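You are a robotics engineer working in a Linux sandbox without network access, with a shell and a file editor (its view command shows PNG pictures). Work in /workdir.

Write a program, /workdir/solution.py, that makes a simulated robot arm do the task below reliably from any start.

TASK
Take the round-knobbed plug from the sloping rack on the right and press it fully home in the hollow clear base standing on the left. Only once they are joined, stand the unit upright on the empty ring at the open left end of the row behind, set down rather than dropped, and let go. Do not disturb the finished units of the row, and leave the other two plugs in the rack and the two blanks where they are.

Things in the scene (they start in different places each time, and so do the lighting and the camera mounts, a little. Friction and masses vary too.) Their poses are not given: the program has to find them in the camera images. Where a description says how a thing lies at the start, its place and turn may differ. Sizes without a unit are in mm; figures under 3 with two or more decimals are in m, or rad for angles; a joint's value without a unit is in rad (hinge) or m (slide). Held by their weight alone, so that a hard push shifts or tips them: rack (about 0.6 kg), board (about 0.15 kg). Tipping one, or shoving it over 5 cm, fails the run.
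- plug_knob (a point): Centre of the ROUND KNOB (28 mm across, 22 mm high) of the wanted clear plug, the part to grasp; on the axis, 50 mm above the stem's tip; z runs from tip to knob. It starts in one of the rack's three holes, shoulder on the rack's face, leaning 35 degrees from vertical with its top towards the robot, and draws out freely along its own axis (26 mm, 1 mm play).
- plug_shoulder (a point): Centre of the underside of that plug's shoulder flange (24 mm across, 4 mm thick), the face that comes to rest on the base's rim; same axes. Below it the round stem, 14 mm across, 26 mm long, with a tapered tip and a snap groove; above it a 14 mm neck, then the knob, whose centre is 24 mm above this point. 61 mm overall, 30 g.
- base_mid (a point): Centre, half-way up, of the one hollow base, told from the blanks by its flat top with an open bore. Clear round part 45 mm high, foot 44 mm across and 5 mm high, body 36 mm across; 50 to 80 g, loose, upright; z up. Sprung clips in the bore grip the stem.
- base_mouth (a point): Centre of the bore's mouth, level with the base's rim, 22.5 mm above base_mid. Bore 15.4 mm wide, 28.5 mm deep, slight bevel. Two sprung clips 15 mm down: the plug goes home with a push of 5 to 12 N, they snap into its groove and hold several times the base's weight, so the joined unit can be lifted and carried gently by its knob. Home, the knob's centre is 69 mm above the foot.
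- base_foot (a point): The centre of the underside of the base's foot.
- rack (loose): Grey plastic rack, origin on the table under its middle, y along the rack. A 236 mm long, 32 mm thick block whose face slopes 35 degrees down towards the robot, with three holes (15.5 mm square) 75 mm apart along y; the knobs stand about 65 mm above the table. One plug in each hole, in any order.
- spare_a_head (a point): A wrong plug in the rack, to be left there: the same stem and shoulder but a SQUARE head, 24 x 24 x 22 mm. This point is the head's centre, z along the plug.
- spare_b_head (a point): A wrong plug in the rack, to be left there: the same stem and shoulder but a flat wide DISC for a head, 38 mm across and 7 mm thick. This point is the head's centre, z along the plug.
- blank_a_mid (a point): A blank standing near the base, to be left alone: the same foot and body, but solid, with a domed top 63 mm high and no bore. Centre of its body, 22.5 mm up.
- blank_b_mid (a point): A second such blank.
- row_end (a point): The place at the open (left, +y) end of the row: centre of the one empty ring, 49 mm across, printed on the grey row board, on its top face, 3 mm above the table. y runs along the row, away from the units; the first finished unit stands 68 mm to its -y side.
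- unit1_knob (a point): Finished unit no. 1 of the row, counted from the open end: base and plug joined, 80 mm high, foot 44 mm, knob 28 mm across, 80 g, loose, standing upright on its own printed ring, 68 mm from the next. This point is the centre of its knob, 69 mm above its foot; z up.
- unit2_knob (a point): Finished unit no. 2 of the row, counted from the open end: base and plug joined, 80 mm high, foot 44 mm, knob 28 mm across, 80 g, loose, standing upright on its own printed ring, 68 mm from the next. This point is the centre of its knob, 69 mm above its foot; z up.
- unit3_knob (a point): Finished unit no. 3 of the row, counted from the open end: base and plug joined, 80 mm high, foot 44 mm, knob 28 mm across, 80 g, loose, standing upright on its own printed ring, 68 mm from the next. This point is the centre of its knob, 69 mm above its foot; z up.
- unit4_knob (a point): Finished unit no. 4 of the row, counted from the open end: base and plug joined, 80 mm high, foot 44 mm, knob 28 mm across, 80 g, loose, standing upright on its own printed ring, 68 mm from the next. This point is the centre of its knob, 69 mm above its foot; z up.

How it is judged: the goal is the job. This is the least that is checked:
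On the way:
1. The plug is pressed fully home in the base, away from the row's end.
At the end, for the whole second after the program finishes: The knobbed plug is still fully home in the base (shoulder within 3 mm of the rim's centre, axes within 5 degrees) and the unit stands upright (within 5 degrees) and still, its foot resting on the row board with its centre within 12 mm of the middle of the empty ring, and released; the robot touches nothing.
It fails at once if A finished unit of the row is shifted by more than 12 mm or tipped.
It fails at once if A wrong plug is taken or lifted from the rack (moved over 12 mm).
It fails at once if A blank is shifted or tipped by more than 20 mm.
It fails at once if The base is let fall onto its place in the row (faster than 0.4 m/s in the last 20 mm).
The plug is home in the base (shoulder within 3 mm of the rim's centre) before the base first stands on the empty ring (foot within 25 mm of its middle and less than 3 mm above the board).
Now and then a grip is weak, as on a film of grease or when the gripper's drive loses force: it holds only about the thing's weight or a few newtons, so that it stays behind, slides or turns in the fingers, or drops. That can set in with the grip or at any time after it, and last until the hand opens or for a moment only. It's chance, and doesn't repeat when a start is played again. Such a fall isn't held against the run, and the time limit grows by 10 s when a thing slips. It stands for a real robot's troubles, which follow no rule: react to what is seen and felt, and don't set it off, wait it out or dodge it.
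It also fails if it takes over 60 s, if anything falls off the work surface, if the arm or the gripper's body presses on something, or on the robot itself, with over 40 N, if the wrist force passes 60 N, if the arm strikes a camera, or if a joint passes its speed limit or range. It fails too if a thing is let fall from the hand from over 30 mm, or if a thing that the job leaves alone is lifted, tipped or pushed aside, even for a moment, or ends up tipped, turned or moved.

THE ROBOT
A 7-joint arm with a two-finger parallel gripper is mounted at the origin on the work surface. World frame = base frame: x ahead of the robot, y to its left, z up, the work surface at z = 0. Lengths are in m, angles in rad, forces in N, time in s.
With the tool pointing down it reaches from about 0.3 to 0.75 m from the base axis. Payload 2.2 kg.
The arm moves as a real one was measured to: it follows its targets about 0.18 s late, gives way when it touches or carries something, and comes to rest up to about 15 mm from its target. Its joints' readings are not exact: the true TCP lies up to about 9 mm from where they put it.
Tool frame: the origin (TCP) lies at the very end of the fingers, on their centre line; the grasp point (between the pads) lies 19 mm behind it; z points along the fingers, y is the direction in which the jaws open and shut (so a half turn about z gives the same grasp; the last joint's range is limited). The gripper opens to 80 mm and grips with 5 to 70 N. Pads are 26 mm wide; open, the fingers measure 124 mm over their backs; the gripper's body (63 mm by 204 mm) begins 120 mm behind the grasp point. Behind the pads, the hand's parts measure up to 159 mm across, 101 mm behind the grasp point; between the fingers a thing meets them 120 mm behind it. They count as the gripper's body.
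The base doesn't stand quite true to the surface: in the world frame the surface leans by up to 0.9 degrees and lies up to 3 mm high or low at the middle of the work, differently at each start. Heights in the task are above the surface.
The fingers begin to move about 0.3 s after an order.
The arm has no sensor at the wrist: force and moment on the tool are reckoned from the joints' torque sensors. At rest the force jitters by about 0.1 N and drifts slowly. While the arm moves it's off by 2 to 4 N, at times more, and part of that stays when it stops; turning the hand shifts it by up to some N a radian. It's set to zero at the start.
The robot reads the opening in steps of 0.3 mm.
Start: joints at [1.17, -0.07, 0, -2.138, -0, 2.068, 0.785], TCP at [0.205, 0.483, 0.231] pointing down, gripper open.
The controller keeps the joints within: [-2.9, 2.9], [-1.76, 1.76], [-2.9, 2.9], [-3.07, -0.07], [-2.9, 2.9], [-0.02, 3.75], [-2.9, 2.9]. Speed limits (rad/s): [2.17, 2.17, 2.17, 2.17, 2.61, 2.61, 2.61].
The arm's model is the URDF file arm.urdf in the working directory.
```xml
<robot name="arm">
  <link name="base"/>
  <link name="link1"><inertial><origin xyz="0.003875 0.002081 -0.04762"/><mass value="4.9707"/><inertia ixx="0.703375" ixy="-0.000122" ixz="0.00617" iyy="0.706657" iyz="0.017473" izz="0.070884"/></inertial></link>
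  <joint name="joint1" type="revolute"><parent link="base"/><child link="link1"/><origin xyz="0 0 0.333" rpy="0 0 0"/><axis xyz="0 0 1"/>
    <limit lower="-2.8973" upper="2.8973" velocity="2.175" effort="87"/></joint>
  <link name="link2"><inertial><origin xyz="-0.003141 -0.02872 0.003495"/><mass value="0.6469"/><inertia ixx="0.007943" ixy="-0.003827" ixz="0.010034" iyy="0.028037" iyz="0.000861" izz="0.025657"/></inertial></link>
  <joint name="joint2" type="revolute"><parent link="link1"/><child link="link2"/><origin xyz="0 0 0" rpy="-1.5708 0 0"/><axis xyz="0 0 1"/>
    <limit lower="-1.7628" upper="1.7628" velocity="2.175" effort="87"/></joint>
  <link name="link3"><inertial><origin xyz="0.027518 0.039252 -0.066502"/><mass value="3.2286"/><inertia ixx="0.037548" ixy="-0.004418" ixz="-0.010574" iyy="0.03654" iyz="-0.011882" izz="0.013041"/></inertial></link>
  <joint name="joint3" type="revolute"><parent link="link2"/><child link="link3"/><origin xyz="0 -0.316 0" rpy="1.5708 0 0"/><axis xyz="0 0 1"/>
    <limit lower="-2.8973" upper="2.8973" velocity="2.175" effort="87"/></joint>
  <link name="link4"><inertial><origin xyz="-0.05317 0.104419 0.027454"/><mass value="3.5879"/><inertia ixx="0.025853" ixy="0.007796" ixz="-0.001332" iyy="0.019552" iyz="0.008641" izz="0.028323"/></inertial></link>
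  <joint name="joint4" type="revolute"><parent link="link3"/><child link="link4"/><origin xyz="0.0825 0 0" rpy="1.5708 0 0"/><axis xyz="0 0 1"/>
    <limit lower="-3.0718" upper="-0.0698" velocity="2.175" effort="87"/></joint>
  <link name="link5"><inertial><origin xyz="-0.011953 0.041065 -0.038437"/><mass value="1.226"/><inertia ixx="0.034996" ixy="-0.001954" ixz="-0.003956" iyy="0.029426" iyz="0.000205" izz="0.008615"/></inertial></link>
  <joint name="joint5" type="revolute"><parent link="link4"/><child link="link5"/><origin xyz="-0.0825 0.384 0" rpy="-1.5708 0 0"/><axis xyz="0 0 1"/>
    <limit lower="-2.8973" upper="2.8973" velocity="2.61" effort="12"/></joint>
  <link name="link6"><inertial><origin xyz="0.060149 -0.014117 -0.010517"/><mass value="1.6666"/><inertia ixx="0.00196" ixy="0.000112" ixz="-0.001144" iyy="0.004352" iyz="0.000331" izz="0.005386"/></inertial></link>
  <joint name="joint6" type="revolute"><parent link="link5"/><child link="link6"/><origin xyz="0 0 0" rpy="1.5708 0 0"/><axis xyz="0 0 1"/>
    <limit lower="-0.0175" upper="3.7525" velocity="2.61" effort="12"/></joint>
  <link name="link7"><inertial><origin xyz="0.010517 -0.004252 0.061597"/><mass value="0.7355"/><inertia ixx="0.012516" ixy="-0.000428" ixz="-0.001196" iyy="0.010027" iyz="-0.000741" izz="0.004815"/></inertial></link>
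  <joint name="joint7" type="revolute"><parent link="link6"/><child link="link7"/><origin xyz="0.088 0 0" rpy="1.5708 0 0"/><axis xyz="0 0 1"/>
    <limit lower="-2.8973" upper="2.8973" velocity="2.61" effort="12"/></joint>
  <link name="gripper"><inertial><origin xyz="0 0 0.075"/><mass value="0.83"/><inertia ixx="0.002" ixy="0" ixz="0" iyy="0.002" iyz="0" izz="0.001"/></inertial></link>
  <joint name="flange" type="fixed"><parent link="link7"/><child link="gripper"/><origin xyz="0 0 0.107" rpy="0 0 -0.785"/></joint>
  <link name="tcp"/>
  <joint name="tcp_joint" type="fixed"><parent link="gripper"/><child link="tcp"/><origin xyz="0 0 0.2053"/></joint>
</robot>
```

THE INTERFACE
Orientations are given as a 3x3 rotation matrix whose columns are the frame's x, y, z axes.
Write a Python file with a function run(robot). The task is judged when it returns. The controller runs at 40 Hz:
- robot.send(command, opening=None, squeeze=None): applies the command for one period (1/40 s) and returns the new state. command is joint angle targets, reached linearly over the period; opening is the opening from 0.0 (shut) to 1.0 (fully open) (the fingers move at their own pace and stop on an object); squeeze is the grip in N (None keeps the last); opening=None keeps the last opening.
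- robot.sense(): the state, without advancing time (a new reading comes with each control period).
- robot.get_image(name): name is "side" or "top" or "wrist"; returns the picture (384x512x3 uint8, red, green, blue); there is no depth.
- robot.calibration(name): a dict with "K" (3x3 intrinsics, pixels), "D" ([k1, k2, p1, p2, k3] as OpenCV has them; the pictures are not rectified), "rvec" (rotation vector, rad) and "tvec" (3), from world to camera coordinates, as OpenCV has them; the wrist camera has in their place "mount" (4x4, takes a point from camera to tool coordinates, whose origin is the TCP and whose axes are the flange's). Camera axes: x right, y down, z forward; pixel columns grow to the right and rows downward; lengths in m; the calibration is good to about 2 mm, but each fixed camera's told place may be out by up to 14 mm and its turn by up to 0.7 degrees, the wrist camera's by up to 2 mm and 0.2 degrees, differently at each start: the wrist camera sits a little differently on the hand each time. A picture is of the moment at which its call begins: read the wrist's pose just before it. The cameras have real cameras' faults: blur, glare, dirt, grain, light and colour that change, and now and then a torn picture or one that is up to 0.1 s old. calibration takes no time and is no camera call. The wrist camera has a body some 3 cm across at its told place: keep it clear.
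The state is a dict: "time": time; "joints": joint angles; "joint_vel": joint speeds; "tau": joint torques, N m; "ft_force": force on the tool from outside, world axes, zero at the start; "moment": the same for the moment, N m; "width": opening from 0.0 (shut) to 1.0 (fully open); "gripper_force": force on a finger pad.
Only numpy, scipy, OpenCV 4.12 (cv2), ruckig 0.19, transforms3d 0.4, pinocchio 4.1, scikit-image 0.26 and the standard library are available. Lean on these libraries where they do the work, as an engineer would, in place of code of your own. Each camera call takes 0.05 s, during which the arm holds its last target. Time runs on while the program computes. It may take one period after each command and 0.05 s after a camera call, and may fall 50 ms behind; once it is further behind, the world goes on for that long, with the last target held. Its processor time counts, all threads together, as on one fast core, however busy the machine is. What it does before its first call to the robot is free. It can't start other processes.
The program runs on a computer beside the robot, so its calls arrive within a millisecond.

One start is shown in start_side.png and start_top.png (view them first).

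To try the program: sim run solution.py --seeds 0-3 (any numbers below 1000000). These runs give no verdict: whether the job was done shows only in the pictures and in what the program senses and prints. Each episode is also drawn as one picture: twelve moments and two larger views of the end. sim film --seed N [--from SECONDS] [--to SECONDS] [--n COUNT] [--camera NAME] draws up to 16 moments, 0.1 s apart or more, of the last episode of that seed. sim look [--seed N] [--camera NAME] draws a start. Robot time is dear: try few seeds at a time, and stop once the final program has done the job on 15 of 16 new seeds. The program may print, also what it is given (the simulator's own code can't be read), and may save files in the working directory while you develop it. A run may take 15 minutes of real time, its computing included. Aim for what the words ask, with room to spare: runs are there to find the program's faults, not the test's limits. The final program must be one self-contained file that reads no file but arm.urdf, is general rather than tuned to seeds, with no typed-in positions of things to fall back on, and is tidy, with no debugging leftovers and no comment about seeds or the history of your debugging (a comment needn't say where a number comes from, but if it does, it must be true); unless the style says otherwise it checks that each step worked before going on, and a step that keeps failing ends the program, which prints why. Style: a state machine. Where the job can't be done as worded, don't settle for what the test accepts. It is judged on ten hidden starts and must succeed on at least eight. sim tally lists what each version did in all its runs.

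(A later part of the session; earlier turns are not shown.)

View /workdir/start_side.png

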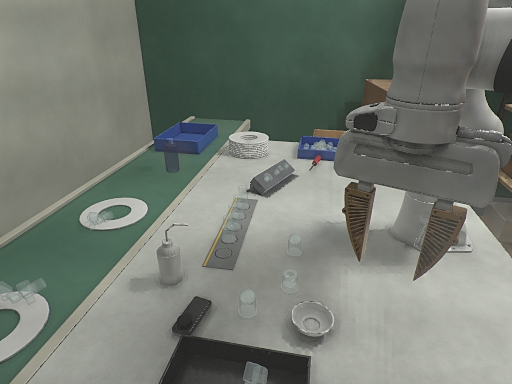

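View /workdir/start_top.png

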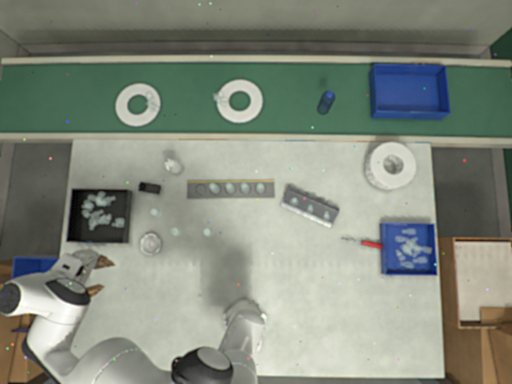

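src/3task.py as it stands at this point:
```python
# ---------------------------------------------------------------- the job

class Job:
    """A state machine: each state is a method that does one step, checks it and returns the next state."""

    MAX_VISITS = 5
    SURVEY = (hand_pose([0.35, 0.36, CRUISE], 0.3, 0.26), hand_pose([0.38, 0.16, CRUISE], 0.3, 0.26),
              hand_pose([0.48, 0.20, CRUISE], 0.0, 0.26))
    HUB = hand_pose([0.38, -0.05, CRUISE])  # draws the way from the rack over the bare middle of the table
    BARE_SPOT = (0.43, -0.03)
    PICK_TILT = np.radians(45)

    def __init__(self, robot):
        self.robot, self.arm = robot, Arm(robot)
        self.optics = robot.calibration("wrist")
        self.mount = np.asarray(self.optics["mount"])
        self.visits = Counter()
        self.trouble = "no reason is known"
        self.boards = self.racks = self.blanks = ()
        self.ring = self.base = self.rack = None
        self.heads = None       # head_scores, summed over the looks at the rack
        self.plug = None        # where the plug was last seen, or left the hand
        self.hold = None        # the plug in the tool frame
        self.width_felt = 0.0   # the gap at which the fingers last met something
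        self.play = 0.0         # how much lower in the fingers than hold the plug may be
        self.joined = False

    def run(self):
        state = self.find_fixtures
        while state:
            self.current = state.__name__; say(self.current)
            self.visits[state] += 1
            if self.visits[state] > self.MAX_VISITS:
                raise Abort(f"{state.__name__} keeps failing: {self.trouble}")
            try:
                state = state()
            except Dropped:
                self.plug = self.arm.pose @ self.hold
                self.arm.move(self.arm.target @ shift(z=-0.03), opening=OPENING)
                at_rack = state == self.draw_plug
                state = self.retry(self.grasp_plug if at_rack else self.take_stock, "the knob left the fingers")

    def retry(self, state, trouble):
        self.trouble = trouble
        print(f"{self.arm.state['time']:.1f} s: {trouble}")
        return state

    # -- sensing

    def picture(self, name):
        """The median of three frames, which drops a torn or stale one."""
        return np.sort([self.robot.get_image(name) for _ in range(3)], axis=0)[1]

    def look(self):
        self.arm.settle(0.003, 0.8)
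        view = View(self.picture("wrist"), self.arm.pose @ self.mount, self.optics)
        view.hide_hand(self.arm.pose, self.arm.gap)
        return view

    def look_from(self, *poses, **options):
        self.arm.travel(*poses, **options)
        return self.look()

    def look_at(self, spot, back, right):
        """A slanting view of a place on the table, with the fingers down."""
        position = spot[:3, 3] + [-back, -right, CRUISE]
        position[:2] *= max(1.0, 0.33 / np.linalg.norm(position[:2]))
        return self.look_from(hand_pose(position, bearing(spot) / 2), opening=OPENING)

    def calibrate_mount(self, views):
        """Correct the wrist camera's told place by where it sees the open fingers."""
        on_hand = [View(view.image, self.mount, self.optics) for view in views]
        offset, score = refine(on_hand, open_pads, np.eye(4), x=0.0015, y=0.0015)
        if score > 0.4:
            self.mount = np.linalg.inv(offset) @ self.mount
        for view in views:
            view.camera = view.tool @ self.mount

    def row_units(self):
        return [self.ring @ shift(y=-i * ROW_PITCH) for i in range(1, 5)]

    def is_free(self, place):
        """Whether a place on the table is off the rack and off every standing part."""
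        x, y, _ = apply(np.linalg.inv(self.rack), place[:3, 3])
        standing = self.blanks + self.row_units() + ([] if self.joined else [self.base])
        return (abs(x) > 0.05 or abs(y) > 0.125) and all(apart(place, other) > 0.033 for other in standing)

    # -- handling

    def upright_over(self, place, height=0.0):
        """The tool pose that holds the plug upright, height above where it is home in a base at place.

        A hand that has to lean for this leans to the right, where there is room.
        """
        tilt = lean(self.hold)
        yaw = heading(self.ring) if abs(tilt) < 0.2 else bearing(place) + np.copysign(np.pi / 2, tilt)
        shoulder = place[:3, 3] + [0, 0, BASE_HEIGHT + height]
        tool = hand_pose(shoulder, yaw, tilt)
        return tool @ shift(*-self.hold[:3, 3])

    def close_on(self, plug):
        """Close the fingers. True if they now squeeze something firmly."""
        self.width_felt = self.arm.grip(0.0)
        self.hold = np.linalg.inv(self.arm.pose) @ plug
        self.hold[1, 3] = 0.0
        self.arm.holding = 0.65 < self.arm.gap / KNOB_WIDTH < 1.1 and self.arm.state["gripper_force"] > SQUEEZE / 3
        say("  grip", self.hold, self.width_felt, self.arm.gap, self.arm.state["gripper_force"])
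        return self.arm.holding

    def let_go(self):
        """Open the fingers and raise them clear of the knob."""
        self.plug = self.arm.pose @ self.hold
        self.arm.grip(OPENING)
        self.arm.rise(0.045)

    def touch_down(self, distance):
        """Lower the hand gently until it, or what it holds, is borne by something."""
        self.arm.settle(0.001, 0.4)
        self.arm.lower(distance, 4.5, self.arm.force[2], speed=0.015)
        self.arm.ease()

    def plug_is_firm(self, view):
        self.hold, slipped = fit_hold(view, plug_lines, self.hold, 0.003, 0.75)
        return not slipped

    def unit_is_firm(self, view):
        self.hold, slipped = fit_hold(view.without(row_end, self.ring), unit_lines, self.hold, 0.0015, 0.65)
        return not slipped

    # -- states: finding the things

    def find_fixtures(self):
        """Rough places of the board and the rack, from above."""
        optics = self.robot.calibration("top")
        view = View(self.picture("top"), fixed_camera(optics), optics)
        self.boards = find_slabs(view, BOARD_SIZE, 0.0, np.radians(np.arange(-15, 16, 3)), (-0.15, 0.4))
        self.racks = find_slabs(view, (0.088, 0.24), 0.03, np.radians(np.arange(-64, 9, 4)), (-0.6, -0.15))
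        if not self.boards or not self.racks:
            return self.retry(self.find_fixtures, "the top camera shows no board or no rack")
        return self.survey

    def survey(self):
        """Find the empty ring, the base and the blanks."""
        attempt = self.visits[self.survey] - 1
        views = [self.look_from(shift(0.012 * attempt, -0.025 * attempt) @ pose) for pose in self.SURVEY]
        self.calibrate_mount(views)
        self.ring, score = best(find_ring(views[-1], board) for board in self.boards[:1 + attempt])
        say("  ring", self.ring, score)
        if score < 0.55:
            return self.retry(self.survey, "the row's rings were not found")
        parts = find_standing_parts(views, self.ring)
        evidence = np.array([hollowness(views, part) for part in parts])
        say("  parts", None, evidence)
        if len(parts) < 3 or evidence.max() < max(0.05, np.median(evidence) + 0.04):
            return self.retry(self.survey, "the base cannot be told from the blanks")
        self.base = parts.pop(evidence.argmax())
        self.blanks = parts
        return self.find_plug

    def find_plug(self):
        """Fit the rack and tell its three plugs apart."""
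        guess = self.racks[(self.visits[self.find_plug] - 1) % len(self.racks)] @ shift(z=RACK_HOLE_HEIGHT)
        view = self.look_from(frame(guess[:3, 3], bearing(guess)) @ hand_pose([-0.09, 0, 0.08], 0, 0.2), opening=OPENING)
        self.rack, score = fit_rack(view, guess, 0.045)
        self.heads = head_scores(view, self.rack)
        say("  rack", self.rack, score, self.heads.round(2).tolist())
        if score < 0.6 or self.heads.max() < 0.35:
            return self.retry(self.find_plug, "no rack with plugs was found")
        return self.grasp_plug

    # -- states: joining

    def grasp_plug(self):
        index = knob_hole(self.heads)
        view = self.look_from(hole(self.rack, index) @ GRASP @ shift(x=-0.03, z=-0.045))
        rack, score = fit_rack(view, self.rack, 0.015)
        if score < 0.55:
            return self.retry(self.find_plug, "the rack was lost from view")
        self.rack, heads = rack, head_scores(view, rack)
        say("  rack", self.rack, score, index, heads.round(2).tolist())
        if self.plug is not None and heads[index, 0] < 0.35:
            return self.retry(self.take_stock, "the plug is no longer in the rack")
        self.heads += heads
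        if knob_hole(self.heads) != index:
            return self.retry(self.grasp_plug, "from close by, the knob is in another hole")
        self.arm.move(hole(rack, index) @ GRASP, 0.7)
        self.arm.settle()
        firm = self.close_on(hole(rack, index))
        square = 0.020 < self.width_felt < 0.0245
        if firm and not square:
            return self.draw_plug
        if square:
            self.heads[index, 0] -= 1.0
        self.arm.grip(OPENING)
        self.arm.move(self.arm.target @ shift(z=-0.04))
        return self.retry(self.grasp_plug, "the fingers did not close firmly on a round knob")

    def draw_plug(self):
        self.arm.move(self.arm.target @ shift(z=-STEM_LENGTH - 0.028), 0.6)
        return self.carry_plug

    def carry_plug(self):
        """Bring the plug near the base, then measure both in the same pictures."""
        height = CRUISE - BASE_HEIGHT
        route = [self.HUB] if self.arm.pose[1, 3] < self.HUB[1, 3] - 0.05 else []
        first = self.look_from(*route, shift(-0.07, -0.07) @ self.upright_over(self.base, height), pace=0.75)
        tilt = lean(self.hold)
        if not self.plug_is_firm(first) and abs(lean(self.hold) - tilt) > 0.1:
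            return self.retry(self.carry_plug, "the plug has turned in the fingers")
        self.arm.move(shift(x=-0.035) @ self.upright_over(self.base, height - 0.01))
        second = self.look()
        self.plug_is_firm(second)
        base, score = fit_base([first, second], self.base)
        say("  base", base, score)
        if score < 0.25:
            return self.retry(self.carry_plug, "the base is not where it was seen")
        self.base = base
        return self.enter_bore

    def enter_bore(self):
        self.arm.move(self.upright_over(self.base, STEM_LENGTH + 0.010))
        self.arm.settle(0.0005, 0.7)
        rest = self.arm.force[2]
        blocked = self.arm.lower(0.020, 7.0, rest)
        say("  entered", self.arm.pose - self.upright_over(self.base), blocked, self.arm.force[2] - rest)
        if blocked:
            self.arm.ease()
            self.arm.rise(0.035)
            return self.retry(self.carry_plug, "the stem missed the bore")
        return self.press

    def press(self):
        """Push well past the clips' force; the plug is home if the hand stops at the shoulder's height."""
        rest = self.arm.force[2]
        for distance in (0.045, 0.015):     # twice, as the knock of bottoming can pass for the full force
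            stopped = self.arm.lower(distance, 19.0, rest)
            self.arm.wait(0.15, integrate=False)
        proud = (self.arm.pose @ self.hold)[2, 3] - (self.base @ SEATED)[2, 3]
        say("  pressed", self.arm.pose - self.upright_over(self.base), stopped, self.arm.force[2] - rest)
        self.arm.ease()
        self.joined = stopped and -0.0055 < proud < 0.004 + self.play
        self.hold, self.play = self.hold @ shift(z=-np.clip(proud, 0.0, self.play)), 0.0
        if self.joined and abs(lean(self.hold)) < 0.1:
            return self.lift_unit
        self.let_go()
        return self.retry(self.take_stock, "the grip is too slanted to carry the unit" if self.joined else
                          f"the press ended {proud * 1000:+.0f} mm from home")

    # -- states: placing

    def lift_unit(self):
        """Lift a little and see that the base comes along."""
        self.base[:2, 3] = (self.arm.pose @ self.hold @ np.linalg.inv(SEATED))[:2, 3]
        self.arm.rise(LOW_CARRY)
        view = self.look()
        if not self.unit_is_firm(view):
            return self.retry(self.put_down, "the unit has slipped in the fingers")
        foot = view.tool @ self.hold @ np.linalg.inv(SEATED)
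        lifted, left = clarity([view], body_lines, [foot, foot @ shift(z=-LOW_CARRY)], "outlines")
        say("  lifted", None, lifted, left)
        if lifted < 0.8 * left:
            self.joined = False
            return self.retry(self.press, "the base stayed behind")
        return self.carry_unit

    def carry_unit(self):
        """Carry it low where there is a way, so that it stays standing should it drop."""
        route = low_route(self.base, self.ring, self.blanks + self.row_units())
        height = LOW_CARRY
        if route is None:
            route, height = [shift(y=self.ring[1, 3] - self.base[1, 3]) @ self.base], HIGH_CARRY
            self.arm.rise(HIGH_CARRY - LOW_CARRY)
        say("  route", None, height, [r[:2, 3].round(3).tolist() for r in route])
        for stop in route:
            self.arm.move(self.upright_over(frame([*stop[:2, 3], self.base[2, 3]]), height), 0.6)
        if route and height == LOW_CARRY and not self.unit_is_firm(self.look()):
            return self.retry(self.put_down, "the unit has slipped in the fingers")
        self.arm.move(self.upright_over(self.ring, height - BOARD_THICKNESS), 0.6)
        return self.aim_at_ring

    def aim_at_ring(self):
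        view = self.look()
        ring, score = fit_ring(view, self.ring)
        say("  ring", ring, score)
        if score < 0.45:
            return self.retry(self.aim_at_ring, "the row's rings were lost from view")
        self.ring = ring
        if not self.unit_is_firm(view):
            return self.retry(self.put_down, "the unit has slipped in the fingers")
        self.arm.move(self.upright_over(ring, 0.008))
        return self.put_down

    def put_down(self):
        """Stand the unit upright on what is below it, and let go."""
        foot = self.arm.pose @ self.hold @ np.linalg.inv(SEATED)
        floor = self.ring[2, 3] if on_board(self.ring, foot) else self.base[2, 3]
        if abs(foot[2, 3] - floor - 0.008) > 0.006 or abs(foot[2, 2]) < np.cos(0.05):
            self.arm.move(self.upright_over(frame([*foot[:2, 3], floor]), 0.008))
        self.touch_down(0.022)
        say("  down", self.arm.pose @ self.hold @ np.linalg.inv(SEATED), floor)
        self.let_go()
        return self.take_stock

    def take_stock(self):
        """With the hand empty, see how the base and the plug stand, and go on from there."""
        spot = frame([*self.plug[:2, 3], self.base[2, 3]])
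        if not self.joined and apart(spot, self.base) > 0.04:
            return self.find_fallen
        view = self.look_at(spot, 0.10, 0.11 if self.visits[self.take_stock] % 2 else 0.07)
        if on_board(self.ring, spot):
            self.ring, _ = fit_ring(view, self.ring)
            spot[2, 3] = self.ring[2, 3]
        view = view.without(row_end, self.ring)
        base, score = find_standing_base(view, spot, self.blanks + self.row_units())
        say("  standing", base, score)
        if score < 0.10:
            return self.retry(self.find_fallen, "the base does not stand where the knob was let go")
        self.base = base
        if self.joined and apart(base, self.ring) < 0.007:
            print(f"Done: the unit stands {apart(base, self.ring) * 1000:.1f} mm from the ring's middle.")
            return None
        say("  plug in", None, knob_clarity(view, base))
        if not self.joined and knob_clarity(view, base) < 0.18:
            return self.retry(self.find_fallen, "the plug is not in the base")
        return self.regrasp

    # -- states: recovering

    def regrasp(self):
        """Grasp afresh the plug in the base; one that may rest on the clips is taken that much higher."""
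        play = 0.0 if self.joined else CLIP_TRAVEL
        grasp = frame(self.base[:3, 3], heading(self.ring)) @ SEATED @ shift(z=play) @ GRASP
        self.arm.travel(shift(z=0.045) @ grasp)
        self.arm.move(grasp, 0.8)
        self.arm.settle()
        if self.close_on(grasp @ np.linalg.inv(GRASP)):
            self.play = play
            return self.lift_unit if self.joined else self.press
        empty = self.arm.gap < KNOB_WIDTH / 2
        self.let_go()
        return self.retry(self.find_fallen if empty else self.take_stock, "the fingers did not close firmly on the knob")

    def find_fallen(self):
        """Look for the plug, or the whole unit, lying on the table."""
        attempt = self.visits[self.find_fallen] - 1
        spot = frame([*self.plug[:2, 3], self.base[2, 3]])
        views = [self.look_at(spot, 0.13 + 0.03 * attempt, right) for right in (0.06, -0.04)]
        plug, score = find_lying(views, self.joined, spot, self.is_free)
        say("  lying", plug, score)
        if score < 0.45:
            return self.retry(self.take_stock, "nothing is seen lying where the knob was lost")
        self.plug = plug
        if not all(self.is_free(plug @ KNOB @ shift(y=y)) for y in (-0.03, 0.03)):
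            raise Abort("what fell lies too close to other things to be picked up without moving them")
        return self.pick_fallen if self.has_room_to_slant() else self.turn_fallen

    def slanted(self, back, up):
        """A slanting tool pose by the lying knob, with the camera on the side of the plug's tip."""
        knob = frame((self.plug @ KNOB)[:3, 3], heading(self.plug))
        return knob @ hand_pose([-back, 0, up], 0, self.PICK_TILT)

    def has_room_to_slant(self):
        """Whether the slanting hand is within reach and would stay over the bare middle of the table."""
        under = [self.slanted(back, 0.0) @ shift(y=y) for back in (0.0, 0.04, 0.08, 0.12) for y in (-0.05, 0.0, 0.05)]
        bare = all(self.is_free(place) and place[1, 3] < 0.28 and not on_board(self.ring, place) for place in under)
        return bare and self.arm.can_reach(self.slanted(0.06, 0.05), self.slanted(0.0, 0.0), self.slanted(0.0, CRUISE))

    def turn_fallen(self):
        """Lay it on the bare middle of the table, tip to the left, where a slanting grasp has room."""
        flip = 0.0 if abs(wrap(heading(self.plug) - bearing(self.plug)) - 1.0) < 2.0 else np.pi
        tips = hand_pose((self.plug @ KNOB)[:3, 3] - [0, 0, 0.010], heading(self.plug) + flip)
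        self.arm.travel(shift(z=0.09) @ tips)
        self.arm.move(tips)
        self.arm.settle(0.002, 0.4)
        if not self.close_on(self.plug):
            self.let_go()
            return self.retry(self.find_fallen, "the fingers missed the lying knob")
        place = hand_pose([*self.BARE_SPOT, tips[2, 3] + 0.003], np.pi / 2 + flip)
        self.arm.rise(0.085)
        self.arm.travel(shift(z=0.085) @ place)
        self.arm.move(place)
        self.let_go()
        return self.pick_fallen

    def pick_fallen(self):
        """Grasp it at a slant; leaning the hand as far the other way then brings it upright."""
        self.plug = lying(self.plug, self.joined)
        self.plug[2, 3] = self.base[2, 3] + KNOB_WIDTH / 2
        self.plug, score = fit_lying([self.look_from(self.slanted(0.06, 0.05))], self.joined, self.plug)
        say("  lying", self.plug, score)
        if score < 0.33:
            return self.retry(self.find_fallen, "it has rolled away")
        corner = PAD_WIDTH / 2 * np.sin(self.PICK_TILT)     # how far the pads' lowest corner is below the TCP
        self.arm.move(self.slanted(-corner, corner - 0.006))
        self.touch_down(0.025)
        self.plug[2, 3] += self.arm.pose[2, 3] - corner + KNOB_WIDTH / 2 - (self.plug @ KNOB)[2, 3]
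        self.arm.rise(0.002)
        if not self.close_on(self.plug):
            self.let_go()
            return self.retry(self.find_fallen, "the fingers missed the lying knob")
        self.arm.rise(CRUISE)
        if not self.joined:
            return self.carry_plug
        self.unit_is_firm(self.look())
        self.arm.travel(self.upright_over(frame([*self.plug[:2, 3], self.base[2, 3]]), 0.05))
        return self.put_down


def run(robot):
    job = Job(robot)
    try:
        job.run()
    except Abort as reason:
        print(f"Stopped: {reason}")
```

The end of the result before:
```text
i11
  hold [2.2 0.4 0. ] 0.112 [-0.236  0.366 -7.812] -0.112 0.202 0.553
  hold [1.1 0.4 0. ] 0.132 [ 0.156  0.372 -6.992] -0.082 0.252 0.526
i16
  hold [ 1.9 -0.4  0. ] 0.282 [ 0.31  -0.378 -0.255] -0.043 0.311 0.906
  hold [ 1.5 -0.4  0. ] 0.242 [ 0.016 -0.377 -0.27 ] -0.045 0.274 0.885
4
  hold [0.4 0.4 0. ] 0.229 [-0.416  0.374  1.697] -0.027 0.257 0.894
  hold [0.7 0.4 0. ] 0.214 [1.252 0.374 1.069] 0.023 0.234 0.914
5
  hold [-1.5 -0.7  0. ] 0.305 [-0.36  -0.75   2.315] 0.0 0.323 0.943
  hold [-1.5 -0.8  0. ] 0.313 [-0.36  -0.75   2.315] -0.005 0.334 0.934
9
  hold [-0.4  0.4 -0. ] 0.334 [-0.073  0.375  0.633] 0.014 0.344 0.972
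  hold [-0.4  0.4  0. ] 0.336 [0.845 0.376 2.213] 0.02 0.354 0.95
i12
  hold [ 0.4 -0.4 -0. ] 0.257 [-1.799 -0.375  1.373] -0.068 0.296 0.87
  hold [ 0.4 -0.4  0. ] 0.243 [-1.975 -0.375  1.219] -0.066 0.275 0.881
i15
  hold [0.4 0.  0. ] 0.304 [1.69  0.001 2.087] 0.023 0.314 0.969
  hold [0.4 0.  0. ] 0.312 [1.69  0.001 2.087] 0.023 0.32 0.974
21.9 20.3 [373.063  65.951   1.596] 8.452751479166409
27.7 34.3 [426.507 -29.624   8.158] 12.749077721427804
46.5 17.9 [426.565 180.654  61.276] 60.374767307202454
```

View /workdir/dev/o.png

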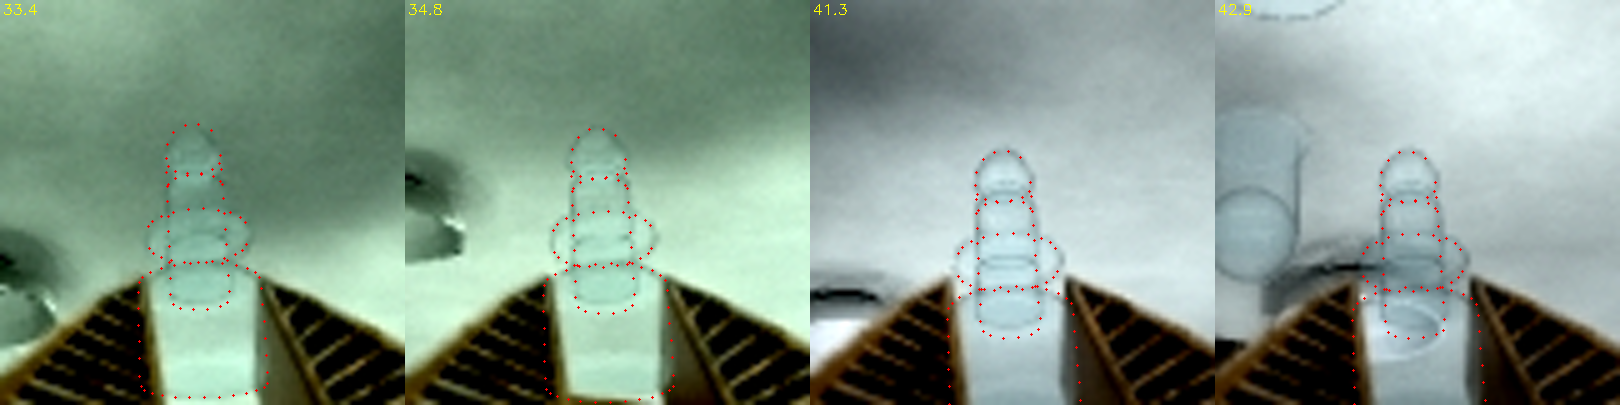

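```bash
cd /workdir; python - <<'E'
def sub(f,*pairs):
    s=open(f).read()
    for a,b in pairs:
        assert a in s,a
        s=s.replace(a,b)
    open(f,'w').write(s)
sub('src/3task.py',("- [0, 0, 0.010], heading","- [0, 0, 0.008], heading"),("self.arm.move(tips)","self.arm.move(tips, 0.6)"),("self.arm.move(place)","self.arm.move(place, 0.6)"),("tips[2, 3] + 0.003","tips[2, 3] + 0.004"),
("corner - 0.006))","corner - 0.006), 0.7)"),("self.upright_over(ring, 0.008))","self.upright_over(ring, 0.008), 0.7)"),("floor]), 0.008))","floor]), 0.008), 0.7)"))
E
cat > dev/build.sh <<'E'
cd /workdir; cat src/*.py | grep -v '^ *say(' | grep -v 'self.current = ' > solution.py
E
sh dev/build.sh; sed -n '1,260p' solution.py | sed -n '40,260p'; echo ......; sed -n '/^# -* the job/,$p' solution.py; awk 'length>120' solution.py
```

```text


class Abort(Exception):
    """The job cannot go on."""


class Dropped(Exception):
    """The knob has left the fingers."""


# ---------------------------------------------------------------- geometry

FLIP = np.diag([1.0, -1.0, -1.0, 1.0])


def frame(position, yaw=0.0, tilt=0.0):
    """Pose turned by yaw about the vertical, its z axis leaning back by tilt."""
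    T = np.eye(4)
    T[:3, :3] = Rotation.from_euler("ZY", [yaw, -tilt]).as_matrix()
    T[:3, 3] = position
    return T


def hand_pose(position, yaw=0.0, tilt=0.0):
    """Tool pose with the fingers down, swung forward by tilt; the camera is on the yaw side."""
    return frame(position, yaw, tilt) @ FLIP


def shift(x=0.0, y=0.0, z=0.0):
    return frame([x, y, z])


def apply(T, points):
    return np.asarray(points) @ T[:3, :3].T + T[:3, 3]


def wrap(angle):
    return (angle + np.pi) % (2 * np.pi) - np.pi


def heading(T):
    """The yaw of a frame, whatever its tilt."""
    return np.arctan2(-T[0, 1], T[1, 1])


def bearing(T):
    return np.arctan2(T[1, 3], T[0, 3])


def apart(A, B):
    """Horizontal distance between two poses."""
    return np.linalg.norm(A[:2, 3] - B[:2, 3])


def displaced(pose, steps):
    """The pose moved by each row of steps: three shifts and a rotation vector, in its own frame."""
    moves = np.tile(np.eye(4), (len(steps), 1, 1))
    moves[:, :3, 3] = steps[:, :3]
    moves[:, :3, :3] = Rotation.from_rotvec(steps[:, 3:]).as_matrix()
    return pose @ moves


GRASP = hand_pose([0, 0, TIP_CLEARANCE])    # the tool in the plug's frame
SEATED = shift(z=BASE_HEIGHT)               # the plug in the base's frame, when home
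KNOB = shift(z=KNOB_CENTRE)                 # the knob's centre in the plug's frame


# ---------------------------------------------------------------- arm

def minimum_jerk(steps):
    u = np.linspace(0, 1, steps + 1)[1:]
    return u ** 3 * (10 - 15 * u + 6 * u * u)


class Arm:
    """Cartesian moves, with an outer loop that takes out the joints' lag and friction."""

    LEAD, GAIN, INTEGRAL_GAIN = 0.11, 0.8, 4.0
    JOINT_STIFFNESS = np.diag([10.6, 21.5, 43.0, 17.6, 18.0, 23.4, 3.8])
    TOOL_STIFFNESS = np.diag([322.0] * 3 + [10.4] * 3)
    FRICTION = 0.8 * np.array([0.34, 0.89, 0.49, 0.93, 0.39, 0.41, 0.29])
    ELBOW_UPRIGHT = np.array([0, 0, 2e-5, 0, 1e-6, 0, 0])
    FOREARM_UNTWISTED = np.array([0, 0, 1e-6, 0, 2e-5, 0, 0])
    JOINT_SPEED = np.array([1.3] * 4 + [1.85] * 3)
    JOINT_ACCELERATION = 4.5

    def __init__(self, robot):
        self.robot = robot
        self.model = pin.buildModelFromUrdf("arm.urdf")
        self.data = self.model.createData()
        self.tcp = self.model.getFrameId("tcp")
        self.flange = self.model.getFrameId("gripper")
        self.state = robot.sense()
        self.q = np.array(self.state["joints"])
        self.due = deque([self.q] * 3, maxlen=3)
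        self.integral = np.zeros(7)
        self.forces = deque([self.state["ft_force"]], maxlen=3)
        self.holding = False

    def fk(self, q):
        pin.framesForwardKinematics(self.model, self.data, q)
        return self.data.oMf[self.tcp].homogeneous.copy()

    def jacobian(self, q, frame_id):
        return pin.computeFrameJacobian(self.model, self.data, q, frame_id, pin.LOCAL_WORLD_ALIGNED)

    def ik(self, T, q, rounds=3, posture=np.zeros(7)):
        """Joints near q that give T; posture weighs how hard each joint is drawn to zero."""
        for _ in range(rounds):
            now, J = self.fk(q), self.jacobian(q, self.tcp)
            error = np.r_[T[:3, 3] - now[:3, 3], pin.log3(T[:3, :3] @ now[:3, :3].T)]
            dq = np.linalg.solve(J.T @ J + np.diag(posture + 1e-6), J.T @ error - posture * q)
            q = q + dq * min(1.0, 0.3 / (np.abs(dq).max() + 1e-9))
        return q

    def solve(self, T):
        """Joints for T. Fingers that point outwards bring the wrist near a singularity: then the elbow swings."""
        outwards = T[:2, 2] @ T[:2, 3] / np.linalg.norm(T[:2, 3])
        posture = self.FOREARM_UNTWISTED if outwards > 0.2 else self.ELBOW_UPRIGHT
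        turn = wrap(bearing(T) - heading(T @ FLIP))
        q = np.array([bearing(T), 0.4, 0.0, -2.2, 0.0, 2.6 + outwards / 2, 0.785 + turn])
        return self.ik(T, self.ik(T, q, 25, posture))

    def reaches(self, q, T):
        low, high = self.model.lowerPositionLimit, self.model.upperPositionLimit
        return np.all((low + 0.08 < q) & (q < high - 0.08)) and np.abs(self.fk(q) - T).max() < 0.002

    @property
    def pose(self):
        return self.fk(np.array(self.state["joints"]))

    @property
    def target(self):
        return self.fk(self.q)

    @property
    def force(self):
        return np.mean(self.forces, axis=0)

    @property
    def gap(self):
        return self.state["width"] * MAX_GAP

    def step(self, q=None, integrate=True, **grip):
        q = self.q if q is None else q
        speed = (q - self.q) / DT
        error = self.due[0] - self.state["joints"]
        if integrate and np.abs(speed).max() < 0.15:
            self.integral += self.INTEGRAL_GAIN * DT * np.clip(error, -0.004, 0.004)
            self.integral = np.clip(self.integral, -0.05, 0.05)
        J = self.jacobian(q, self.flange)
        stiffness = self.JOINT_STIFFNESS + J.T @ self.TOOL_STIFFNESS @ J
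        friction = self.FRICTION * np.clip(error / 0.002 + speed / 0.02, -1, 1)
        command = q + self.LEAD * speed + self.GAIN * error + self.integral + np.linalg.solve(stiffness, friction)
        self.state = self.robot.send(command, **grip)
        self.forces.append(self.state["ft_force"])
        self.q = q
        self.due.append(q)
        if self.holding and self.gap < 0.6 * KNOB_WIDTH:
            self.holding = False
            for share in np.linspace(1, 0, 8)[1:]:
                self.step(self.q + share * speed * DT)
            raise Dropped

    def wait(self, seconds, **options):
        for _ in range(round(seconds / DT)):
            self.step(**options)

    def can_reach(self, *poses):
        return all(self.reaches(self.solve(T), T) for T in poses)

    def timed(self, waypoints, pace):
        """Minimum-jerk run through joint waypoints, timed by its length and its joint speeds."""
        strides = np.linalg.norm(np.diff(waypoints, axis=0), axis=1) + 1e-6
        spline = CubicSpline(np.r_[0, np.cumsum(strides)] / strides.sum(), waypoints)
        samples = spline(np.linspace(0, 1, 21))
        length = np.linalg.norm(np.diff([self.fk(q)[:3, 3] for q in samples], axis=0), axis=1).sum()
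        unit_run = spline(minimum_jerk(40))
        speed = np.abs(np.diff(unit_run, axis=0) * 40 / self.JOINT_SPEED).max()
        acceleration = np.abs(np.diff(unit_run, 2, axis=0) * 40 ** 2 / self.JOINT_ACCELERATION).max()
        duration = max((0.2 + 2.0 * np.sqrt(length)) / pace, speed, np.sqrt(acceleration))
        return spline(minimum_jerk(int(duration / DT) + 1))

    def move(self, goal, pace=1.0, **grip):
        """Short move along a straight line."""
        start, waypoints = self.target, [self.q]
        turn = pin.log3(goal[:3, :3] @ start[:3, :3].T)
        for s in np.linspace(0, 1, 9)[1:]:
            T = start + s * (goal - start)
            T[:3, :3] = pin.exp3(s * turn) @ start[:3, :3]
            waypoints.append(self.ik(T, waypoints[-1]))
            if not self.reaches(waypoints[-1], T):
                raise Abort(f"the arm cannot reach {T[:3, 3].round(3)}")
        for q in self.timed(waypoints, pace):
            self.step(q, **grip)

    def travel(self, *poses, pace=1.0, **grip):
        """Long move to the last pose, bending towards the others; the posture blends in joint space."""
        postures = [self.q] + [self.solve(T) for T in poses]
        for q, T in zip(postures[1:], poses):
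            if not self.reaches(q, T):
                raise Abort(f"the arm cannot reach {T[:3, 3].round(3)}")
        waypoints, points = (BPoly(np.array(controls)[:, None], [0, 1])(np.linspace(0, 1, 15))
                             for controls in (postures, [self.fk(q)[:3, 3] for q in postures]))
        for q, point in zip(waypoints, points):
            for _ in range(2):
                q += np.linalg.pinv(self.jacobian(q, self.tcp)[:3]) @ (point - self.fk(q)[:3, 3])
        for q in self.timed(waypoints, pace):
            self.step(q, **grip)

    def settle(self, tolerance=0.0007, timeout=1.0):
        for _ in range(round(timeout / DT)):
            self.step()
            off = np.linalg.norm(self.pose[:3, 3] - self.target[:3, 3])
            if off < tolerance and np.abs(self.state["joint_vel"]).max() < 0.015:
                return

    def lower(self, distance, limit, rest, speed=0.02):
        """Sink until the upward force, less its reading at rest, passes limit. True if it did."""
        start = self.target
        for depth in np.arange(1, distance / speed / DT + 1) * speed * DT:
......
# ---------------------------------------------------------------- the job

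class Job:
    """A state machine: each state is a method that does one step, checks it and returns the next state."""

    MAX_VISITS = 5
    SURVEY = (hand_pose([0.35, 0.36, CRUISE], 0.3, 0.26), hand_pose([0.38, 0.16, CRUISE], 0.3, 0.26),
              hand_pose([0.48, 0.20, CRUISE], 0.0, 0.26))
    HUB = hand_pose([0.38, -0.05, CRUISE])  # draws the way from the rack over the bare middle of the table
    BARE_SPOT = (0.43, -0.03)
    PICK_TILT = np.radians(45)

    def __init__(self, robot):
        self.robot, self.arm = robot, Arm(robot)
        self.optics = robot.calibration("wrist")
        self.mount = np.asarray(self.optics["mount"])
        self.visits = Counter()
        self.trouble = "no reason is known"
        self.boards = self.racks = self.blanks = ()
        self.ring = self.base = self.rack = None
        self.heads = None       # head_scores, summed over the looks at the rack
        self.plug = None        # where the plug was last seen, or left the hand
        self.hold = None        # the plug in the tool frame
        self.width_felt = 0.0   # the gap at which the fingers last met something
        self.play = 0.0         # how much lower in the fingers than hold the plug may be
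        self.joined = False

    def run(self):
        state = self.find_fixtures
        while state:
            self.visits[state] += 1
            if self.visits[state] > self.MAX_VISITS:
                raise Abort(f"{state.__name__} keeps failing: {self.trouble}")
            try:
                state = state()
            except Dropped:
                self.plug = self.arm.pose @ self.hold
                self.arm.move(self.arm.target @ shift(z=-0.03), opening=OPENING)
                at_rack = state == self.draw_plug
                state = self.retry(self.grasp_plug if at_rack else self.take_stock, "the knob left the fingers")

    def retry(self, state, trouble):
        self.trouble = trouble
        print(f"{self.arm.state['time']:.1f} s: {trouble}")
        return state

    # -- sensing

    def picture(self, name):
        """The median of three frames, which drops a torn or stale one."""
        return np.sort([self.robot.get_image(name) for _ in range(3)], axis=0)[1]

    def look(self):
        self.arm.settle(0.003, 0.8)
        view = View(self.picture("wrist"), self.arm.pose @ self.mount, self.optics)
        view.hide_hand(self.arm.pose, self.arm.gap)
        return view

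    def look_from(self, *poses, **options):
        self.arm.travel(*poses, **options)
        return self.look()

    def look_at(self, spot, back, right):
        """A slanting view of a place on the table, with the fingers down."""
        position = spot[:3, 3] + [-back, -right, CRUISE]
        position[:2] *= max(1.0, 0.33 / np.linalg.norm(position[:2]))
        return self.look_from(hand_pose(position, bearing(spot) / 2), opening=OPENING)

    def calibrate_mount(self, views):
        """Correct the wrist camera's told place by where it sees the open fingers."""
        on_hand = [View(view.image, self.mount, self.optics) for view in views]
        offset, score = refine(on_hand, open_pads, np.eye(4), x=0.0015, y=0.0015)
        if score > 0.4:
            self.mount = np.linalg.inv(offset) @ self.mount
        for view in views:
            view.camera = view.tool @ self.mount

    def row_units(self):
        return [self.ring @ shift(y=-i * ROW_PITCH) for i in range(1, 5)]

    def is_free(self, place):
        """Whether a place on the table is off the rack and off every standing part."""
        x, y, _ = apply(np.linalg.inv(self.rack), place[:3, 3])
        standing = self.blanks + self.row_units() + ([] if self.joined else [self.base])
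        return (abs(x) > 0.05 or abs(y) > 0.125) and all(apart(place, other) > 0.033 for other in standing)

    # -- handling

    def upright_over(self, place, height=0.0):
        """The tool pose that holds the plug upright, height above where it is home in a base at place.

        A hand that has to lean for this leans to the right, where there is room.
        """
        tilt = lean(self.hold)
        yaw = heading(self.ring) if abs(tilt) < 0.2 else bearing(place) + np.copysign(np.pi / 2, tilt)
        shoulder = place[:3, 3] + [0, 0, BASE_HEIGHT + height]
        tool = hand_pose(shoulder, yaw, tilt)
        return tool @ shift(*-self.hold[:3, 3])

    def close_on(self, plug):
        """Close the fingers. True if they now squeeze something firmly."""
        self.width_felt = self.arm.grip(0.0)
        self.hold = np.linalg.inv(self.arm.pose) @ plug
        self.hold[1, 3] = 0.0
        self.arm.holding = 0.65 < self.arm.gap / KNOB_WIDTH < 1.1 and self.arm.state["gripper_force"] > SQUEEZE / 3
        return self.arm.holding

    def let_go(self):
        """Open the fingers and raise them clear of the knob."""
        self.plug = self.arm.pose @ self.hold
        self.arm.grip(OPENING)
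        self.arm.rise(0.045)

    def touch_down(self, distance):
        """Lower the hand gently until it, or what it holds, is borne by something."""
        self.arm.settle(0.001, 0.4)
        self.arm.lower(distance, 4.5, self.arm.force[2], speed=0.015)
        self.arm.ease()

    def plug_is_firm(self, view):
        self.hold, slipped = fit_hold(view, plug_lines, self.hold, 0.003, 0.75)
        return not slipped

    def unit_is_firm(self, view):
        self.hold, slipped = fit_hold(view.without(row_end, self.ring), unit_lines, self.hold, 0.0015, 0.65)
        return not slipped

    # -- states: finding the things

    def find_fixtures(self):
        """Rough places of the board and the rack, from above."""
        optics = self.robot.calibration("top")
        view = View(self.picture("top"), fixed_camera(optics), optics)
        self.boards = find_slabs(view, BOARD_SIZE, 0.0, np.radians(np.arange(-15, 16, 3)), (-0.15, 0.4))
        self.racks = find_slabs(view, (0.088, 0.24), 0.03, np.radians(np.arange(-64, 9, 4)), (-0.6, -0.15))
        if not self.boards or not self.racks:
            return self.retry(self.find_fixtures, "the top camera shows no board or no rack")
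        return self.survey

    def survey(self):
        """Find the empty ring, the base and the blanks."""
        attempt = self.visits[self.survey] - 1
        views = [self.look_from(shift(0.012 * attempt, -0.025 * attempt) @ pose) for pose in self.SURVEY]
        self.calibrate_mount(views)
        self.ring, score = best(find_ring(views[-1], board) for board in self.boards[:1 + attempt])
        if score < 0.55:
            return self.retry(self.survey, "the row's rings were not found")
        parts = find_standing_parts(views, self.ring)
        evidence = np.array([hollowness(views, part) for part in parts])
        if len(parts) < 3 or evidence.max() < max(0.05, np.median(evidence) + 0.04):
            return self.retry(self.survey, "the base cannot be told from the blanks")
        self.base = parts.pop(evidence.argmax())
        self.blanks = parts
        return self.find_plug

    def find_plug(self):
        """Fit the rack and tell its three plugs apart."""
        guess = self.racks[(self.visits[self.find_plug] - 1) % len(self.racks)] @ shift(z=RACK_HOLE_HEIGHT)
        view = self.look_from(frame(guess[:3, 3], bearing(guess)) @ hand_pose([-0.09, 0, 0.08], 0, 0.2), opening=OPENING)
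        self.rack, score = fit_rack(view, guess, 0.045)
        self.heads = head_scores(view, self.rack)
        if score < 0.6 or self.heads.max() < 0.35:
            return self.retry(self.find_plug, "no rack with plugs was found")
        return self.grasp_plug

    # -- states: joining

    def grasp_plug(self):
        index = knob_hole(self.heads)
        view = self.look_from(hole(self.rack, index) @ GRASP @ shift(x=-0.03, z=-0.045))
        rack, score = fit_rack(view, self.rack, 0.015)
        if score < 0.55:
            return self.retry(self.find_plug, "the rack was lost from view")
        self.rack, heads = rack, head_scores(view, rack)
        if self.plug is not None and heads[index, 0] < 0.35:
            return self.retry(self.take_stock, "the plug is no longer in the rack")
        self.heads += heads
        if knob_hole(self.heads) != index:
            return self.retry(self.grasp_plug, "from close by, the knob is in another hole")
        self.arm.move(hole(rack, index) @ GRASP, 0.7)
        self.arm.settle()
        firm = self.close_on(hole(rack, index))
        square = 0.020 < self.width_felt < 0.0245
        if firm and not square:
            return self.draw_plug
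        if square:
            self.heads[index, 0] -= 1.0
        self.arm.grip(OPENING)
        self.arm.move(self.arm.target @ shift(z=-0.04))
        return self.retry(self.grasp_plug, "the fingers did not close firmly on a round knob")

    def draw_plug(self):
        self.arm.move(self.arm.target @ shift(z=-STEM_LENGTH - 0.028), 0.6)
        return self.carry_plug

    def carry_plug(self):
        """Bring the plug near the base, then measure both in the same pictures."""
        height = CRUISE - BASE_HEIGHT
        route = [self.HUB] if self.arm.pose[1, 3] < self.HUB[1, 3] - 0.05 else []
        first = self.look_from(*route, shift(-0.07, -0.07) @ self.upright_over(self.base, height), pace=0.75)
        tilt = lean(self.hold)
        if not self.plug_is_firm(first) and abs(lean(self.hold) - tilt) > 0.1:
            return self.retry(self.carry_plug, "the plug has turned in the fingers")
        self.arm.move(shift(x=-0.035) @ self.upright_over(self.base, height - 0.01))
        second = self.look()
        self.plug_is_firm(second)
        base, score = fit_base([first, second], self.base)
        if score < 0.25:
            return self.retry(self.carry_plug, "the base is not where it was seen")
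        self.base = base
        return self.enter_bore

    def enter_bore(self):
        self.arm.move(self.upright_over(self.base, STEM_LENGTH + 0.010))
        self.arm.settle(0.0005, 0.7)
        rest = self.arm.force[2]
        blocked = self.arm.lower(0.020, 7.0, rest)
        if blocked:
            self.arm.ease()
            self.arm.rise(0.035)
            return self.retry(self.carry_plug, "the stem missed the bore")
        return self.press

    def press(self):
        """Push well past the clips' force; the plug is home if the hand stops at the shoulder's height."""
        rest = self.arm.force[2]
        for distance in (0.045, 0.015):     # twice, as the knock of bottoming can pass for the full force
            stopped = self.arm.lower(distance, 19.0, rest)
            self.arm.wait(0.15, integrate=False)
        proud = (self.arm.pose @ self.hold)[2, 3] - (self.base @ SEATED)[2, 3]
        self.arm.ease()
        self.joined = stopped and -0.0055 < proud < 0.004 + self.play
        self.hold, self.play = self.hold @ shift(z=-np.clip(proud, 0.0, self.play)), 0.0
        if self.joined and abs(lean(self.hold)) < 0.1:
            return self.lift_unit
        self.let_go()
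        return self.retry(self.take_stock, "the grip is too slanted to carry the unit" if self.joined else
                          f"the press ended {proud * 1000:+.0f} mm from home")

    # -- states: placing

    def lift_unit(self):
        """Lift a little and see that the base comes along."""
        self.base[:2, 3] = (self.arm.pose @ self.hold @ np.linalg.inv(SEATED))[:2, 3]
        self.arm.rise(LOW_CARRY)
        view = self.look()
        if not self.unit_is_firm(view):
            return self.retry(self.put_down, "the unit has slipped in the fingers")
        foot = view.tool @ self.hold @ np.linalg.inv(SEATED)
        lifted, left = clarity([view], body_lines, [foot, foot @ shift(z=-LOW_CARRY)], "outlines")
        if lifted < 0.8 * left:
            self.joined = False
            return self.retry(self.press, "the base stayed behind")
        return self.carry_unit

    def carry_unit(self):
        """Carry it low where there is a way, so that it stays standing should it drop."""
        route = low_route(self.base, self.ring, self.blanks + self.row_units())
        height = LOW_CARRY
        if route is None:
            route, height = [shift(y=self.ring[1, 3] - self.base[1, 3]) @ self.base], HIGH_CARRY
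            self.arm.rise(HIGH_CARRY - LOW_CARRY)
        for stop in route:
            self.arm.move(self.upright_over(frame([*stop[:2, 3], self.base[2, 3]]), height), 0.6)
        if route and height == LOW_CARRY and not self.unit_is_firm(self.look()):
            return self.retry(self.put_down, "the unit has slipped in the fingers")
        self.arm.move(self.upright_over(self.ring, height - BOARD_THICKNESS), 0.6)
        return self.aim_at_ring

    def aim_at_ring(self):
        view = self.look()
        ring, score = fit_ring(view, self.ring)
        if score < 0.45:
            return self.retry(self.aim_at_ring, "the row's rings were lost from view")
        self.ring = ring
        if not self.unit_is_firm(view):
            return self.retry(self.put_down, "the unit has slipped in the fingers")
        self.arm.move(self.upright_over(ring, 0.008), 0.7)
        return self.put_down

    def put_down(self):
        """Stand the unit upright on what is below it, and let go."""
        foot = self.arm.pose @ self.hold @ np.linalg.inv(SEATED)
        floor = self.ring[2, 3] if on_board(self.ring, foot) else self.base[2, 3]
        if abs(foot[2, 3] - floor - 0.008) > 0.006 or abs(foot[2, 2]) < np.cos(0.05):
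            self.arm.move(self.upright_over(frame([*foot[:2, 3], floor]), 0.008), 0.7)
        self.touch_down(0.022)
        self.let_go()
        return self.take_stock

    def take_stock(self):
        """With the hand empty, see how the base and the plug stand, and go on from there."""
        spot = frame([*self.plug[:2, 3], self.base[2, 3]])
        if not self.joined and apart(spot, self.base) > 0.04:
            return self.find_fallen
        view = self.look_at(spot, 0.10, 0.11 if self.visits[self.take_stock] % 2 else 0.07)
        if on_board(self.ring, spot):
            self.ring, _ = fit_ring(view, self.ring)
            spot[2, 3] = self.ring[2, 3]
        view = view.without(row_end, self.ring)
        base, score = find_standing_base(view, spot, self.blanks + self.row_units())
        if score < 0.10:
            return self.retry(self.find_fallen, "the base does not stand where the knob was let go")
        self.base = base
        if self.joined and apart(base, self.ring) < 0.007:
            print(f"Done: the unit stands {apart(base, self.ring) * 1000:.1f} mm from the ring's middle.")
            return None
        if not self.joined and knob_clarity(view, base) < 0.18:
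            return self.retry(self.find_fallen, "the plug is not in the base")
        return self.regrasp

    # -- states: recovering

    def regrasp(self):
        """Grasp afresh the plug in the base; one that may rest on the clips is taken that much higher."""
        play = 0.0 if self.joined else CLIP_TRAVEL
        grasp = frame(self.base[:3, 3], heading(self.ring)) @ SEATED @ shift(z=play) @ GRASP
        self.arm.travel(shift(z=0.045) @ grasp)
        self.arm.move(grasp, 0.8)
        self.arm.settle()
        if self.close_on(grasp @ np.linalg.inv(GRASP)):
            self.play = play
            return self.lift_unit if self.joined else self.press
        empty = self.arm.gap < KNOB_WIDTH / 2
        self.let_go()
        return self.retry(self.find_fallen if empty else self.take_stock, "the fingers did not close firmly on the knob")

    def find_fallen(self):
        """Look for the plug, or the whole unit, lying on the table."""
        attempt = self.visits[self.find_fallen] - 1
        spot = frame([*self.plug[:2, 3], self.base[2, 3]])
        views = [self.look_at(spot, 0.13 + 0.03 * attempt, right) for right in (0.06, -0.04)]
        plug, score = find_lying(views, self.joined, spot, self.is_free)
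        if score < 0.45:
            return self.retry(self.take_stock, "nothing is seen lying where the knob was lost")
        self.plug = plug
        if not all(self.is_free(plug @ KNOB @ shift(y=y)) for y in (-0.03, 0.03)):
            raise Abort("what fell lies too close to other things to be picked up without moving them")
        return self.pick_fallen if self.has_room_to_slant() else self.turn_fallen

    def slanted(self, back, up):
        """A slanting tool pose by the lying knob, with the camera on the side of the plug's tip."""
        knob = frame((self.plug @ KNOB)[:3, 3], heading(self.plug))
        return knob @ hand_pose([-back, 0, up], 0, self.PICK_TILT)

    def has_room_to_slant(self):
        """Whether the slanting hand is within reach and would stay over the bare middle of the table."""
        under = [self.slanted(back, 0.0) @ shift(y=y) for back in (0.0, 0.04, 0.08, 0.12) for y in (-0.05, 0.0, 0.05)]
        bare = all(self.is_free(place) and place[1, 3] < 0.28 and not on_board(self.ring, place) for place in under)
        return bare and self.arm.can_reach(self.slanted(0.06, 0.05), self.slanted(0.0, 0.0), self.slanted(0.0, CRUISE))

    def turn_fallen(self):
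        """Lay it on the bare middle of the table, tip to the left, where a slanting grasp has room."""
        flip = 0.0 if abs(wrap(heading(self.plug) - bearing(self.plug)) - 1.0) < 2.0 else np.pi
        tips = hand_pose((self.plug @ KNOB)[:3, 3] - [0, 0, 0.008], heading(self.plug) + flip)
        self.arm.travel(shift(z=0.09) @ tips)
        self.arm.move(tips, 0.6)
        self.arm.settle(0.002, 0.4)
        if not self.close_on(self.plug):
            self.let_go()
            return self.retry(self.find_fallen, "the fingers missed the lying knob")
        place = hand_pose([*self.BARE_SPOT, tips[2, 3] + 0.004], np.pi / 2 + flip)
        self.arm.rise(0.085)
        self.arm.travel(shift(z=0.085) @ place)
        self.arm.move(place, 0.6)
        self.let_go()
        return self.pick_fallen

    def pick_fallen(self):
        """Grasp it at a slant; leaning the hand as far the other way then brings it upright."""
        self.plug = lying(self.plug, self.joined)
        self.plug[2, 3] = self.base[2, 3] + KNOB_WIDTH / 2
        self.plug, score = fit_lying([self.look_from(self.slanted(0.06, 0.05))], self.joined, self.plug)
        if score < 0.33:
            return self.retry(self.find_fallen, "it has rolled away")
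        corner = PAD_WIDTH / 2 * np.sin(self.PICK_TILT)     # how far the pads' lowest corner is below the TCP
        self.arm.move(self.slanted(-corner, corner - 0.006), 0.7)
        self.touch_down(0.025)
        self.plug[2, 3] += self.arm.pose[2, 3] - corner + KNOB_WIDTH / 2 - (self.plug @ KNOB)[2, 3]
        self.arm.rise(0.002)
        if not self.close_on(self.plug):
            self.let_go()
            return self.retry(self.find_fallen, "the fingers missed the lying knob")
        self.arm.rise(CRUISE)
        if not self.joined:
            return self.carry_plug
        self.unit_is_firm(self.look())
        self.arm.travel(self.upright_over(frame([*self.plug[:2, 3], self.base[2, 3]]), 0.05))
        return self.put_down


def run(robot):
    job = Job(robot)
    try:
        job.run()
    except Abort as reason:
        print(f"Stopped: {reason}")
unit_edges = union(lambda eye: cylinder(eye, KNOB_WIDTH / 2, 0.013, 0.035), placed(standing_part, np.linalg.inv(SEATED)))
    rack, _ = search([view], loaded, rack, lattice(x=(0.005, count), y=(0.005, count), yaw=(0.04, count // 3)), "soft_edges")
    return search([view], knob_outline, base @ SEATED @ shift(z=0.005), lattice(y=(0.0007, 2), z=(0.001, 9)), "outlines")[1]
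        view = self.look_from(frame(guess[:3, 3], bearing(guess)) @ hand_pose([-0.09, 0, 0.08], 0, 0.2), opening=OPENING)
        return self.retry(self.find_fallen if empty else self.take_stock, "the fingers did not close firmly on the knob")
```

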